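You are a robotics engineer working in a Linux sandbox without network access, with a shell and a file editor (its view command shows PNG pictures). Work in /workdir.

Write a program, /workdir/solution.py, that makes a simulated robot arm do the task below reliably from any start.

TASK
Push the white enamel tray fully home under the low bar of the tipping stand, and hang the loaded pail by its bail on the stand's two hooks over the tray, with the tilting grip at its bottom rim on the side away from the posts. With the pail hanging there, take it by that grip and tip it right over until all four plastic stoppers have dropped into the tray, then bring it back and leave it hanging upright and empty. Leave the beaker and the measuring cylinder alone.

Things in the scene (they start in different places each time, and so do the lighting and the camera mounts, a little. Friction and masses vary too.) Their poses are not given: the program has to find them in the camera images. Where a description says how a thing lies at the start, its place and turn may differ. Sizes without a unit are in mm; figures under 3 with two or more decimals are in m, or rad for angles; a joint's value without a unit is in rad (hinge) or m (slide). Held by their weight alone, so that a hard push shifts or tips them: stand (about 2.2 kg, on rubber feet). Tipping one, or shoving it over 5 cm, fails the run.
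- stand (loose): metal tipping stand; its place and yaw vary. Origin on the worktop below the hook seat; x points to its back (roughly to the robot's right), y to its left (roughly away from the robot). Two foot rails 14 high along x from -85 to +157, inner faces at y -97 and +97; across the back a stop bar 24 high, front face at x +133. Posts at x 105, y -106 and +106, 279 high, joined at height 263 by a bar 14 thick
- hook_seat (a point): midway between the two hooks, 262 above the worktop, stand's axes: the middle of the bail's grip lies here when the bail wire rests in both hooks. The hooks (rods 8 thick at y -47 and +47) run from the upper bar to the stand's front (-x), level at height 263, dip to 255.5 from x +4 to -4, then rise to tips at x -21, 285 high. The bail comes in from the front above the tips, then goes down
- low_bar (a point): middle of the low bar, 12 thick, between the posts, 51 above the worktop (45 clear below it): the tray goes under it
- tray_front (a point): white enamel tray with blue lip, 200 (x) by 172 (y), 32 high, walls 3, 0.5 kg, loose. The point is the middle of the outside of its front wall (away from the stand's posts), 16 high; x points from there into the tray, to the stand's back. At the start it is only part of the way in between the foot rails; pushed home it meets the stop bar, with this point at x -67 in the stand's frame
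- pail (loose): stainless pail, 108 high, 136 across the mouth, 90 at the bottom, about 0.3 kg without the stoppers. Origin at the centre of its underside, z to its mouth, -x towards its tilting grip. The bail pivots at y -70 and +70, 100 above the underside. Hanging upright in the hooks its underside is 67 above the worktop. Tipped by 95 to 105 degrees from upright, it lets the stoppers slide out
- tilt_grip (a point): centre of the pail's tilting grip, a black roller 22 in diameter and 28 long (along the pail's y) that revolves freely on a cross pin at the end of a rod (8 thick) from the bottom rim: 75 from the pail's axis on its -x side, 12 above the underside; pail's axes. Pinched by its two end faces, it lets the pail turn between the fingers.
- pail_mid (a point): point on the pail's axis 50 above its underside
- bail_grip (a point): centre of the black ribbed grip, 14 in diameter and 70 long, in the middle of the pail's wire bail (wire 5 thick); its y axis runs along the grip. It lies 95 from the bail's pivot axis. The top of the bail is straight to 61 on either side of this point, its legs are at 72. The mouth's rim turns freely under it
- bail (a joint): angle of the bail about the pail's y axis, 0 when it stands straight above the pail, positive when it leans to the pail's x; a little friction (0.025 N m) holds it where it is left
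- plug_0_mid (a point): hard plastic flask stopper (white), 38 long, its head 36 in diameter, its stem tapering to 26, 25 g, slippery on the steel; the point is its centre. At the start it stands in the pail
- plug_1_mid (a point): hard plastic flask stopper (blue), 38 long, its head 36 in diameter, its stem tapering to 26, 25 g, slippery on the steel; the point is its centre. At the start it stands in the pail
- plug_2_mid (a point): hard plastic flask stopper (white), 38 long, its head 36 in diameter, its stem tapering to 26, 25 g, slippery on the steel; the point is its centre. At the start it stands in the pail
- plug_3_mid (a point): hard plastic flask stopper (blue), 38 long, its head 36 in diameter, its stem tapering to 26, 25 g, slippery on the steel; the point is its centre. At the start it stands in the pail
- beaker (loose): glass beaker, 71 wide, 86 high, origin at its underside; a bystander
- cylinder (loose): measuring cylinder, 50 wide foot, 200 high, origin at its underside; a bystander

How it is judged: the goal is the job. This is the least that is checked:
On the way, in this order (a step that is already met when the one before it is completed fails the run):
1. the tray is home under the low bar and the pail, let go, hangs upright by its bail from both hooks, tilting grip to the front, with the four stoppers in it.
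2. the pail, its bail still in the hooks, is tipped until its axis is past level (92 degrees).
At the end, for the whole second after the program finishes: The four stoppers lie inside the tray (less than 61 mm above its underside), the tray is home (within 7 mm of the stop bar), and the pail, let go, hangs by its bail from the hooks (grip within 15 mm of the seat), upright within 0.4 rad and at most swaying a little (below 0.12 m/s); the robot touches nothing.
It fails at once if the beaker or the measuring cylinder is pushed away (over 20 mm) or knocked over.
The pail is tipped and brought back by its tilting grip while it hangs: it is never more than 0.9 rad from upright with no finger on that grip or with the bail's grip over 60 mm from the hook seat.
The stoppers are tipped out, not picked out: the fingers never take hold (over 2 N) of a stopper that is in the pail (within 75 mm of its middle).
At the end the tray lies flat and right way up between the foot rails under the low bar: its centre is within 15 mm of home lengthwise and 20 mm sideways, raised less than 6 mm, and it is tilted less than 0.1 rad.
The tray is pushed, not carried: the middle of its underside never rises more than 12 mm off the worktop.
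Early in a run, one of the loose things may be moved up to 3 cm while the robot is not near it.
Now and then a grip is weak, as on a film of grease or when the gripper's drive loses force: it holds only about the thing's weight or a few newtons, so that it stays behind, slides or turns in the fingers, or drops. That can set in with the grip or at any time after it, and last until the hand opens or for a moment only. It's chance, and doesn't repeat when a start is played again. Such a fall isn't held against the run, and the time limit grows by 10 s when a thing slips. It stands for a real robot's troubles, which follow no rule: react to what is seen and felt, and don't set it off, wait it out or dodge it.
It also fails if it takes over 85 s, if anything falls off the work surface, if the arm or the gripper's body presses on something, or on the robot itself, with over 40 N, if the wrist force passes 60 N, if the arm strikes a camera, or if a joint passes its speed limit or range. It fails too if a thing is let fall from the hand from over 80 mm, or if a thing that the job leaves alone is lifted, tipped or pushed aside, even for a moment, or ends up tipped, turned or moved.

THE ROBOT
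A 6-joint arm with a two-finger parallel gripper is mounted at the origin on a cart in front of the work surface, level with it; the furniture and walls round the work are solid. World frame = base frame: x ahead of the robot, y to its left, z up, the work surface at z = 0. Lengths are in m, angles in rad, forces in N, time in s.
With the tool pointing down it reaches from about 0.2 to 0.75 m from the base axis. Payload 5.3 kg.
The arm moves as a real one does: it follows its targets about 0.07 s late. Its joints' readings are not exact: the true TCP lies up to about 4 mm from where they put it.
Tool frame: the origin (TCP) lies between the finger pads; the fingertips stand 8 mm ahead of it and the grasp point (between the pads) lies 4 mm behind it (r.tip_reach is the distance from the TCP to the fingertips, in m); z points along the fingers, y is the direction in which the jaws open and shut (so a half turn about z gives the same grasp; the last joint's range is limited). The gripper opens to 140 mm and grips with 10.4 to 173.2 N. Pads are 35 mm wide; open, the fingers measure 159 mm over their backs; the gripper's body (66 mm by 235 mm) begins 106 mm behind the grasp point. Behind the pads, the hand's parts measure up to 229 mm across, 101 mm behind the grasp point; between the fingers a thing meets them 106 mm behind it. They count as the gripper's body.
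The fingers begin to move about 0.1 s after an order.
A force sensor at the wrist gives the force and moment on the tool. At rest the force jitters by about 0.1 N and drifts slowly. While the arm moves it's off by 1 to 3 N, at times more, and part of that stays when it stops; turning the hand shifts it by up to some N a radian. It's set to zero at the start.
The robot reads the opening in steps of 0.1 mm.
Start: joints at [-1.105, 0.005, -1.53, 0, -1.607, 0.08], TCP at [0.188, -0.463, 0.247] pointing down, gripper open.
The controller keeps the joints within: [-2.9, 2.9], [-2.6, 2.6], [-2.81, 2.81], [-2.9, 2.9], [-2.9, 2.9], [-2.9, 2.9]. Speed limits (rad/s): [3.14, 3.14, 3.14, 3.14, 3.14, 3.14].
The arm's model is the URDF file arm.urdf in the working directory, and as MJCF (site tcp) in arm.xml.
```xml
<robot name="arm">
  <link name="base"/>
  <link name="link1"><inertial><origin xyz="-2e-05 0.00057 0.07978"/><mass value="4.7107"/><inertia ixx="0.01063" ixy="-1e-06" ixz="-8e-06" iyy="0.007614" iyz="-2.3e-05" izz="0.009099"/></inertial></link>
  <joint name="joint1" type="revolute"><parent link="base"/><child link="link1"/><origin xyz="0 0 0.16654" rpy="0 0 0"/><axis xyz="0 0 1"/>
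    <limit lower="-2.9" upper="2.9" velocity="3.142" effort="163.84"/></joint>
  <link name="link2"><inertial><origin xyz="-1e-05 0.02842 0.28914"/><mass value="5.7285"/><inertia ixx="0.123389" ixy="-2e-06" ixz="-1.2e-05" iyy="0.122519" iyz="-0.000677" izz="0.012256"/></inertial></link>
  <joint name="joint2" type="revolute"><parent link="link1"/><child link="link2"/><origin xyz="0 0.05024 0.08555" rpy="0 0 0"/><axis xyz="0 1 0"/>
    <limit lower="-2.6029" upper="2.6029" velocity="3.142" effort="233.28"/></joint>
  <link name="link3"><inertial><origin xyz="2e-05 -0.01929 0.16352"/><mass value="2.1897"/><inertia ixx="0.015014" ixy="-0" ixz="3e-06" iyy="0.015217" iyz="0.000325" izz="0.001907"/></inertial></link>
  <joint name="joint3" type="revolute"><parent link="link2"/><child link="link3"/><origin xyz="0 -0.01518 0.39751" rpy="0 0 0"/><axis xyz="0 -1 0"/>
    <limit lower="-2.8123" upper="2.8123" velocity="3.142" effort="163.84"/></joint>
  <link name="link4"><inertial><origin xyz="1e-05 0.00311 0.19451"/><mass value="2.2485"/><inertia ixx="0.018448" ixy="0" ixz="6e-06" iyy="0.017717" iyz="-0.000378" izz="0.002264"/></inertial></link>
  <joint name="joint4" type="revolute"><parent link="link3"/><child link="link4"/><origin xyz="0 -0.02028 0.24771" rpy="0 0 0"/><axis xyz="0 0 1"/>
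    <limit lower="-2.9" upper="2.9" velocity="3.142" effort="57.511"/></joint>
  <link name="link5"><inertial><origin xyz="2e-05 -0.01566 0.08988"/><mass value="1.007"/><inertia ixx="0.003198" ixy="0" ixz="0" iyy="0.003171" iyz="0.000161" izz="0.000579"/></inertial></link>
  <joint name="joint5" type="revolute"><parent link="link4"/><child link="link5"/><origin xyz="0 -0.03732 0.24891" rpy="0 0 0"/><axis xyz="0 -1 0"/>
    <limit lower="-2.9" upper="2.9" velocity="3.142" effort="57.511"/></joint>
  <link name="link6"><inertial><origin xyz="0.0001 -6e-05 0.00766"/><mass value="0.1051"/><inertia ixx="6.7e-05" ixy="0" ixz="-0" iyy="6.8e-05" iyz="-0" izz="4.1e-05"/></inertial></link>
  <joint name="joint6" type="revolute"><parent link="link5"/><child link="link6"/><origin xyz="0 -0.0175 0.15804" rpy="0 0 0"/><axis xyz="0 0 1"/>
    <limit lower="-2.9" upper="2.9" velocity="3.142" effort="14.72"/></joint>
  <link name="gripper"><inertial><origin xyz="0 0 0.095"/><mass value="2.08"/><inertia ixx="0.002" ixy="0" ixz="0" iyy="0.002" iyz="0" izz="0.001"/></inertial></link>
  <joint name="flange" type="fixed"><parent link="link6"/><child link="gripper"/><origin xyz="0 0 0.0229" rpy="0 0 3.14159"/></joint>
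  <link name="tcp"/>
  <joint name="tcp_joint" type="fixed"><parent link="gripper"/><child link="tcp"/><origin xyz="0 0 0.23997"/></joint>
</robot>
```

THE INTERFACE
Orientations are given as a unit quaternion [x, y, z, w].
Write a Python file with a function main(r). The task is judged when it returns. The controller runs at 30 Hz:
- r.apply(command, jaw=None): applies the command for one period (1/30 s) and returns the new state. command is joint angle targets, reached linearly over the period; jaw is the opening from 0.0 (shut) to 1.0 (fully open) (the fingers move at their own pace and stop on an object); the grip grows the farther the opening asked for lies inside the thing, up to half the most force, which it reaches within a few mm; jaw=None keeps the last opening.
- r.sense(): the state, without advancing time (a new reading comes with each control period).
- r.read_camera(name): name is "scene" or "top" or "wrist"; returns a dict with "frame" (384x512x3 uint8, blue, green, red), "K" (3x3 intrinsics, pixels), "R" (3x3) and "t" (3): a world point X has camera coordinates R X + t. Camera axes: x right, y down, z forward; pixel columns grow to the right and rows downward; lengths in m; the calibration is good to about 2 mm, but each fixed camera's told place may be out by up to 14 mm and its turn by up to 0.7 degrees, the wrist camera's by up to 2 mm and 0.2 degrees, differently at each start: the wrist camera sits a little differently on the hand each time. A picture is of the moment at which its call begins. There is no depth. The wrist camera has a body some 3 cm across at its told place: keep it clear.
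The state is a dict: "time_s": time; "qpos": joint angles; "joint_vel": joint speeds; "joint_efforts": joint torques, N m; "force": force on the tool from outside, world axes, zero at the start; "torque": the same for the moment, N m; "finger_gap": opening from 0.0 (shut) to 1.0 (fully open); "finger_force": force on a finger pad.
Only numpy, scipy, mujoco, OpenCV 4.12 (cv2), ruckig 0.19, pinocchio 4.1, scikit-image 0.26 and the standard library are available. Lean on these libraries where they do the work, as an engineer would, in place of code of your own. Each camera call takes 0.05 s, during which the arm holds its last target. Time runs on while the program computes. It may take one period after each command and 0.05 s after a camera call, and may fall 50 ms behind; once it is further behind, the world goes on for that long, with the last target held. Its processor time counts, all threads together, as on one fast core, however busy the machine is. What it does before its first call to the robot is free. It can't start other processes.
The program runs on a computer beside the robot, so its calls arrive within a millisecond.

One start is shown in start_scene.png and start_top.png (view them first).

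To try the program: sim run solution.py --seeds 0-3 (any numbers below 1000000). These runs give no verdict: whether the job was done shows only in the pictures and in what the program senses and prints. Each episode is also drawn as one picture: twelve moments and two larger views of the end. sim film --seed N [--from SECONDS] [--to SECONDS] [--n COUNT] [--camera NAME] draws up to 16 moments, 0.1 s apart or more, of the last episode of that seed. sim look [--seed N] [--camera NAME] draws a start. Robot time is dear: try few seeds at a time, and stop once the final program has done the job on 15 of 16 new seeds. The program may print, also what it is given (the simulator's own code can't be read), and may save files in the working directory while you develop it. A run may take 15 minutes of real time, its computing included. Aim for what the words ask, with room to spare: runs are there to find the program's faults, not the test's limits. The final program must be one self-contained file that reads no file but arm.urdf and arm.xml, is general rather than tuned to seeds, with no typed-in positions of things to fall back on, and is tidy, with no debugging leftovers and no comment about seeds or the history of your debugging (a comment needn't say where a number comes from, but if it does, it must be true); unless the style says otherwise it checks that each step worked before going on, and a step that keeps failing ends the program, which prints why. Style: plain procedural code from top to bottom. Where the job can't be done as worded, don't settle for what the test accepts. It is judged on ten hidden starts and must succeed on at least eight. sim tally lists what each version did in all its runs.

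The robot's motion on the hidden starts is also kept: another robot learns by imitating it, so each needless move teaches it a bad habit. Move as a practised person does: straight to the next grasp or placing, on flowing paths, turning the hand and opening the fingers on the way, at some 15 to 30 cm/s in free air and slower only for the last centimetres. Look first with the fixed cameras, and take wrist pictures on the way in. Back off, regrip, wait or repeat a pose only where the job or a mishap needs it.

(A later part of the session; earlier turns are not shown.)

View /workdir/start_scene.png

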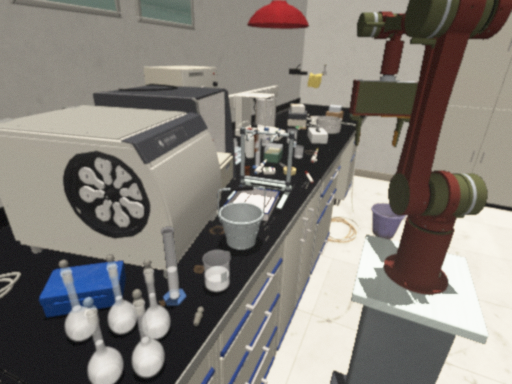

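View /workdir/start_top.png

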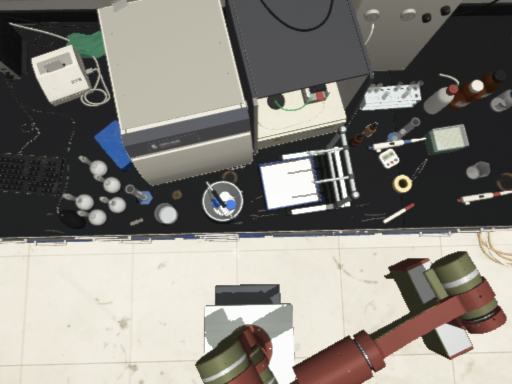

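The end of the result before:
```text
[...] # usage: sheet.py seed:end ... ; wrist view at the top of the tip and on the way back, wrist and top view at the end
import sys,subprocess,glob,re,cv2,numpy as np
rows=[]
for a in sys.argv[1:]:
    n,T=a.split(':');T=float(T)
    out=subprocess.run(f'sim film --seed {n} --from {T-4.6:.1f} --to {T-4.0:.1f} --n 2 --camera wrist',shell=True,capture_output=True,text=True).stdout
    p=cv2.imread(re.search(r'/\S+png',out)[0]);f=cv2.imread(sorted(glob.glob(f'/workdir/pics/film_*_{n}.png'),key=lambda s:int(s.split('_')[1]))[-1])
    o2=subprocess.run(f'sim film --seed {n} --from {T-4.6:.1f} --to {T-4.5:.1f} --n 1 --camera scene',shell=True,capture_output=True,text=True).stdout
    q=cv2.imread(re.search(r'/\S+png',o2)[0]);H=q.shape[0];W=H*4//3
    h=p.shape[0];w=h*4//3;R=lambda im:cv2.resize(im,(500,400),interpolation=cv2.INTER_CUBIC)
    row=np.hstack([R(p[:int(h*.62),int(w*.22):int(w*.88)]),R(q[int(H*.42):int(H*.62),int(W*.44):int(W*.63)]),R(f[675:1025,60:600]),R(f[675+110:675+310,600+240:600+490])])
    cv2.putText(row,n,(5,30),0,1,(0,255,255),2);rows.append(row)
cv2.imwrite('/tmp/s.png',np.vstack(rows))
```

View /workdir/pics/part_53_2008.png

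View /workdir/pics/part_54_2008.png

```bash
cd /workdir && sed -n 336,558p solution.py
```

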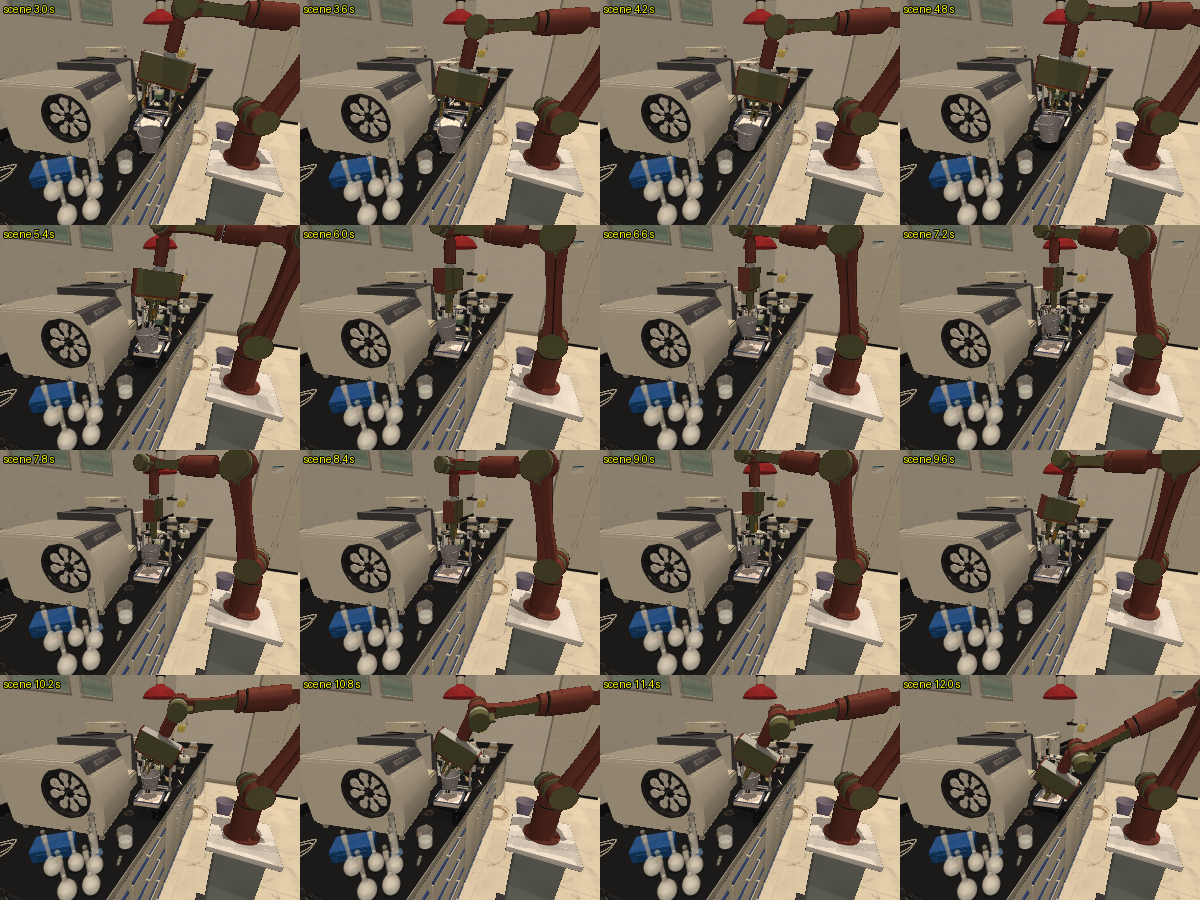

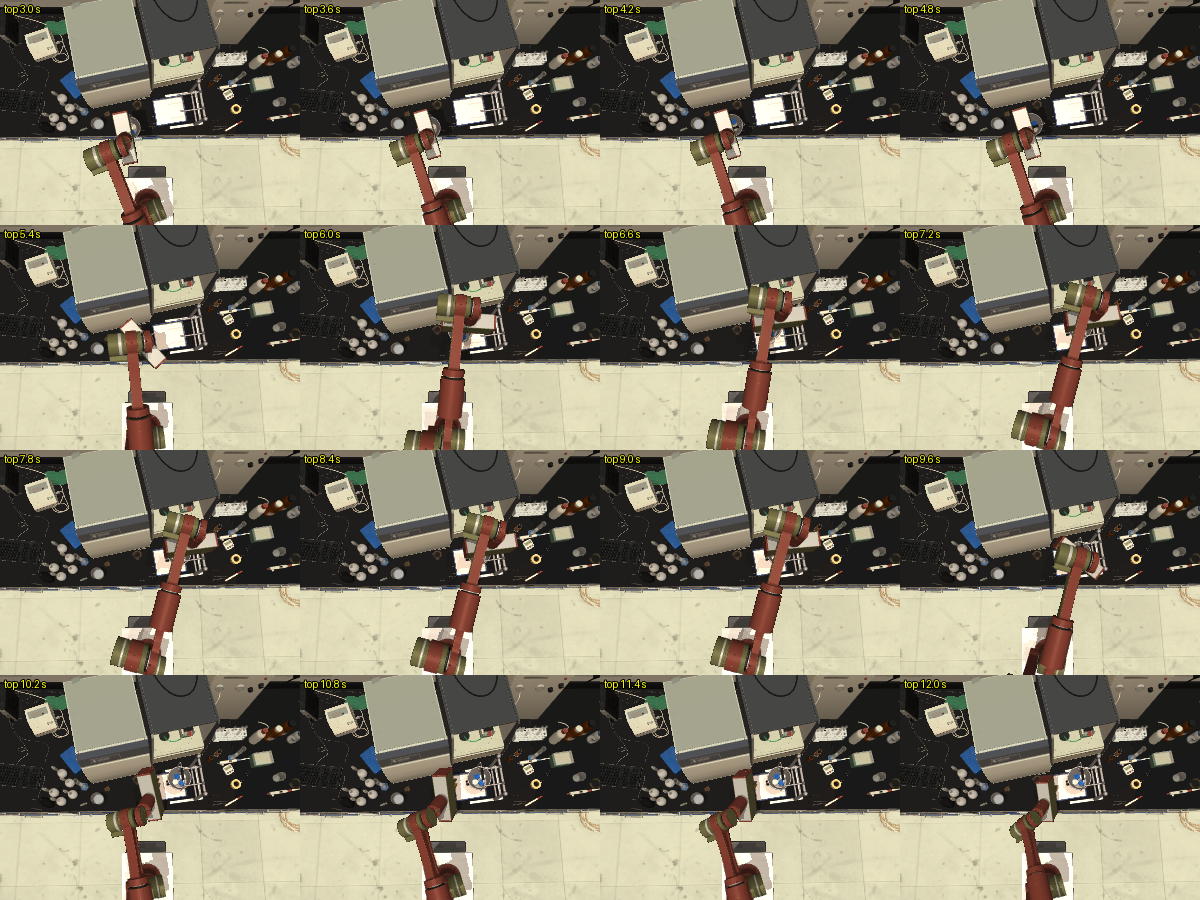

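```text
        return tray_model(laid(poses))

    pose = search(view, view.blue, model, np.zeros(4), {0: (reach, 0.002), 1: (0.01, 0.002), 3: (0.03, 0.015)})
    pose, shown = refine(view, view.blue, model, pose, [0.003, 0.003, 0, 0.02])
    if shown < 0.3:
        raise Failure("the wrist camera does not show the tray")
    return laid(pose[None])[0]


def fit_pail(view, pail):
    """The standing pail near a rough pose."""
    pail = search(view, view.grey, pail_model, pail, around(0.036, 0.003))
    pail, _ = refine(view, view.grey, rim_model, pail, [0.01, 0.01, 0.002, 0, 0, 0])
    pail = search(view, view.grey, bail_model, pail, {3: (0.3, 0.05), 4: (0.3, 0.03)})
    return refine(view, view.grey, pail_model, pail, [0.005, 0.005, 0.002, 0.1, 0.1, 0])


def fit_dropped_pail(view, pail):
    """The pail somewhere under the hand: on the worktop, or leaning on the tray's wall."""
    pail = search(view, view.grey, rim_model, pail, around(0.12))
    pail = search(view, view.grey, rim_model, pail - np.r_[0.012 * DOWN, 0, 0, 0],
                  {**around(0.012, 0.002), 2: (0.012, 0.006), 5: (0.4, 0.1)})
    pail, _ = refine(view, view.grey, rim_model, pail, [0.01, 0.01, 0.005, 0, 0, 0.1])
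    pail = search(view, view.grey, bail_model, pail[[0, 1, 2, 3, 5, 5]], {3: (0.4, 0.05), 4: (0.42, 0.03)})
    return refine(view, view.grey, pail_model, pail, [0.005, 0.005, 0.005, 0.1, 0.1, 0.1])


def fit_hanging_pail(view, stand):
    """The pail in the hooks. The share that shows is that of its rim or its tilting grip, whichever is less."""
    def hung(poses):
        """These poses place the bail's grip in the stand's axes."""
        x, y, z, yaw, lean, tilt = poses.T
        pivots = np.c_[x - BAIL_LENGTH * np.sin(lean), y, z - BAIL_LENGTH * np.cos(lean)]
        return np.c_[stand[:3] + Rotation.from_euler("z", stand[3]).apply(pivots), stand[3] + yaw, lean, tilt]

    def model(poses):
        pails = hung(poses)
        return placed(np.vstack([RIM_RODS, STEM_RODS, ROLLER_RODS]), pails[:, :3], pails[:, 3], pails[:, 5])

    pose = search(view, view.grey, model, np.array([0, 0, SEAT_Z, 0, 0, 0]),
                  {1: (0.009, 0.003), 4: (0.24, 0.03), 5: (0.3, 0.03)})
    pose, _ = refine(view, view.grey, model, pose, [0.001, 0.004, 0.001, 0, 0.1, 0.1])
    shown = contrast(view, view.grey, model(pose[None]))[0]
    return hung(pose[None])[0], min(np.nanmean(np.r_[part, 0]) for part in np.split(shown, [len(RIM_RODS)]))


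def stoppers_inside(view, pail):
    """Whether a stopper shows in the hanging pail: anything blue, or a white head leaning on the far wall."""
    around_axis = np.linspace(0, 2 * np.pi, 48, endpoint=False)
    grid = np.array([(radius * np.cos(a), radius * np.sin(a), 0.04 - PIVOT_Z)
                     for radius in np.linspace(0.005, 0.045, 9) for a in around_axis])
    points = pail[:3] + Rotation.from_euler("ZY", pail[[3, 5]]).apply(grid)
    blueness = sample(view.blue, project(view, points[None])[0])
    blue = np.mean(blueness > np.nanpercentile(blueness, 10) + 0.4)
    turns = np.radians(np.arange(-70, 71, 5))
    heads = placed(HEAD_RODS, np.tile(pail[:3], (len(turns), 1)), pail[3] + turns)
    white = np.nan_to_num(contrast(view, view.grey, heads, full=0.3)).mean(axis=1).max()
    return blue > 0.02 or white > 0.6


def stoppers_astray(before, after, stand):
    """Whether a stopper has turned up beside the tray between two of the top camera's pictures."""
    change = np.maximum(after.grey - before.grey, after.blue - before.blue)
    spots = cv2.morphologyEx((change > 0.35).astype(np.uint8), cv2.MORPH_OPEN, np.ones((4, 4)))
    corners = [to_world(stand, *corner) for corner in itertools.product(
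        (TRAY_HOME, TRAY_HOME + TRAY_LENGTH), (-TRAY_WIDTH / 2, TRAY_WIDTH / 2), (0, 2 * TRAY_HEIGHT))]
    cv2.fillConvexPoly(spots, cv2.convexHull(project(after, np.array(corners))[0].astype(np.int32)), 0)
    return spots.sum() > 20


def half_turned(pail):
    return np.r_[pail[:3], wrapped(pail[3] + np.pi), -pail[4:]]


def stem_evidence(view, pail):
    """Above 0 if the tilting grip's rod shows about where this pose has it, below 0 if that place is seen bare."""
    stems = stem_model(np.array([np.r_[to_world(pail, 0, y), pail[3:]] for y in np.linspace(-0.006, 0.006, 9)]))
    middle = (stems[..., 0:3] + stems[..., 3:6]) / 2
    shown = contrast(view, view.grey, stems, full=0.6)
    for height in np.linspace(0.03, RIM_Z, 5):
        on_ray = middle + (view.eye - middle) * (height - middle[..., 2:]) / (view.eye[2] - middle[..., 2:])
        wall = np.interp(height, [0, RIM_Z], [BASE_RADIUS, RIM_RADIUS + 0.003])
        shown[np.linalg.norm(on_ray[..., :2] - pail[:2], axis=-1) < wall] = np.nan
    return np.nansum(max(shown, key=np.nansum) - 0.35)


def stem_vote(view, pail):
    """Above 0 if this pose of the standing pail is right, below 0 if it is half a turn out."""
    return stem_evidence(view, pail) - stem_evidence(view, half_turned(pail))


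# ---------------------------------------------------------------- moving

def connect(robot):
    model = mujoco.MjModel.from_xml_path("arm.xml")
    arm = SimpleNamespace(robot=robot, model=model, data=mujoco.MjData(model), state=robot.sense(), strokes=[])
    arm.joints, arm.opening = arm.state["qpos"].copy(), JAW_SPAN
    tcp, axes = forward(arm, arm.joints)
    angles = Rotation.from_matrix(axes @ FINGERS_DOWN).as_euler("ZXY")
    arm.hand = np.r_[tcp + axes @ GRASP_POINT, angles]
    arm.goal = arm.hand.copy()
    arm.forces = collections.deque([arm.state["force"]], maxlen=12)
    return arm


def forward(arm, joints):
    arm.data.qpos[:] = joints
    mujoco.mj_kinematics(arm.model, arm.data)
    return arm.data.site_xpos[0].copy(), arm.data.site_xmat[0].reshape(3, 3).copy()


def inverse(arm, hand, joints):
    """The joint angles for a hand pose, found from nearby ones; None if they are out of range."""
    axes = tool_axes(hand)
    tcp = hand[:3] - axes @ GRASP_POINT
    joints, jacobian = joints.copy(), np.zeros((6, 6))
    for _ in range(20):
        tcp_now, axes_now = forward(arm, joints)
        error = np.r_[tcp - tcp_now, Rotation.from_matrix(axes @ axes_now.T).as_rotvec()]
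        if np.abs(error).max() < 1e-5:
            return joints if np.all(np.abs(joints) < JOINT_RANGE) else None
        mujoco.mj_comPos(arm.model, arm.data)
        mujoco.mj_jacSite(arm.model, arm.data, jacobian[:3], jacobian[3:], 0)
        joints += np.linalg.solve(jacobian, error)
    return None


def last_joint(arm, hand):
    """How far the last joint is turned, either way, in a pose with the fingers about down."""
    joints = inverse(arm, hand, np.r_[bearing(hand), arm.joints[1:3], 0, arm.joints[4], bearing(hand) - hand[3]])
    return np.inf if joints is None else abs(joints[5])


def gap(arm):
    return arm.state["finger_gap"] * JAW_SPAN


def add_stroke(arm, path, seconds, ramp=0.3):
    """Start a stroke on top of those under way. path(0..1) is a hand pose; seconds is its time at full speed."""
    seconds = max(seconds, 1e-3)
    wish, profile = ruckig.InputParameter(1), ruckig.Trajectory(1)
    wish.target_position = [1.0]
    wish.max_velocity = [1 / seconds]
    wish.max_acceleration = [1 / seconds / ramp]
    wish.max_jerk = [2 / seconds / ramp ** 2]
    ruckig.Ruckig(1).calculate(wish, profile)
    arm.strokes.append(SimpleNamespace(path=path, profile=profile, clock=0.0))
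    arm.goal = arm.goal + path(1.0) - path(0.0)


def head_for(arm, hand, speed, ramp=0.3):
    change = hand - arm.goal
    seconds = max(np.linalg.norm(change[:3]) / speed, np.linalg.norm(change[3:]) / TURN_SPEED)
    add_stroke(arm, lambda s: s * change, seconds, ramp)


def time_left(arm):
    return max((stroke.profile.duration - stroke.clock for stroke in arm.strokes), default=0.0)


def step(arm):
    """One control period along the strokes, slowed if a joint would be too fast."""
    seconds = PERIOD
    while True:
        hand = arm.goal - sum(
            stroke.path(1.0) - stroke.path(stroke.profile.at_time(stroke.clock + seconds)[0][0])
            for stroke in arm.strokes)
        joints = inverse(arm, hand, arm.joints)
        if joints is None:
            raise Failure("the arm cannot reach the next pose")
        if np.abs(joints - arm.joints).max() <= JOINT_SPEED * PERIOD:
            break
        seconds *= 0.9
    for stroke in arm.strokes:
        stroke.clock += seconds
    arm.strokes = [stroke for stroke in arm.strokes if stroke.clock < stroke.profile.duration]
    arm.hand, arm.joints = hand, joints
    arm.state = arm.robot.apply(joints, jaw=arm.opening / JAW_SPAN)
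    arm.forces.append(arm.state["force"])
    if np.linalg.norm(arm.state["force"]) > FORCE_LIMIT:
        raise Failure("the hand ran into something")


def run(arm, lead=0.0, until=lambda: False):
    """Move until the strokes have `lead` seconds to go (False), or until the condition holds (True)."""
    while time_left(arm) > lead:
        step(arm)
        if until():
            return True
    return False


def halt(arm):
    arm.strokes, arm.goal = [], arm.hand.copy()


def pause(arm, seconds):
    for _ in range(round(seconds / PERIOD)):
        step(arm)


def feel_for(arm, hand, speed, direction, force, lead=0.0, until=lambda: False):
    """Head for a pose, but stop if the push back against `direction` grows by `force`. True if it stopped."""
    usual = np.median(arm.forces, axis=0)

    def resistance():
        return (usual - arm.state["force"]) @ direction

    head_for(arm, hand, speed, ramp=0.2)
    while run(arm, lead, until=lambda: resistance() > force or until()):
        halt(arm)
        pause(arm, 2 * PERIOD)
        if resistance() > force / 2 or until():
            return True
        head_for(arm, hand, speed, ramp=0.2)
    return False


def pinch(arm, width):
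    """Close on a thing of this width. True if it is between the fingers."""
    arm.opening = width - 0.008
    gaps = []
    while len(gaps) < 7 or abs(gaps[-1] - gaps[-3]) > 0.0003:
```

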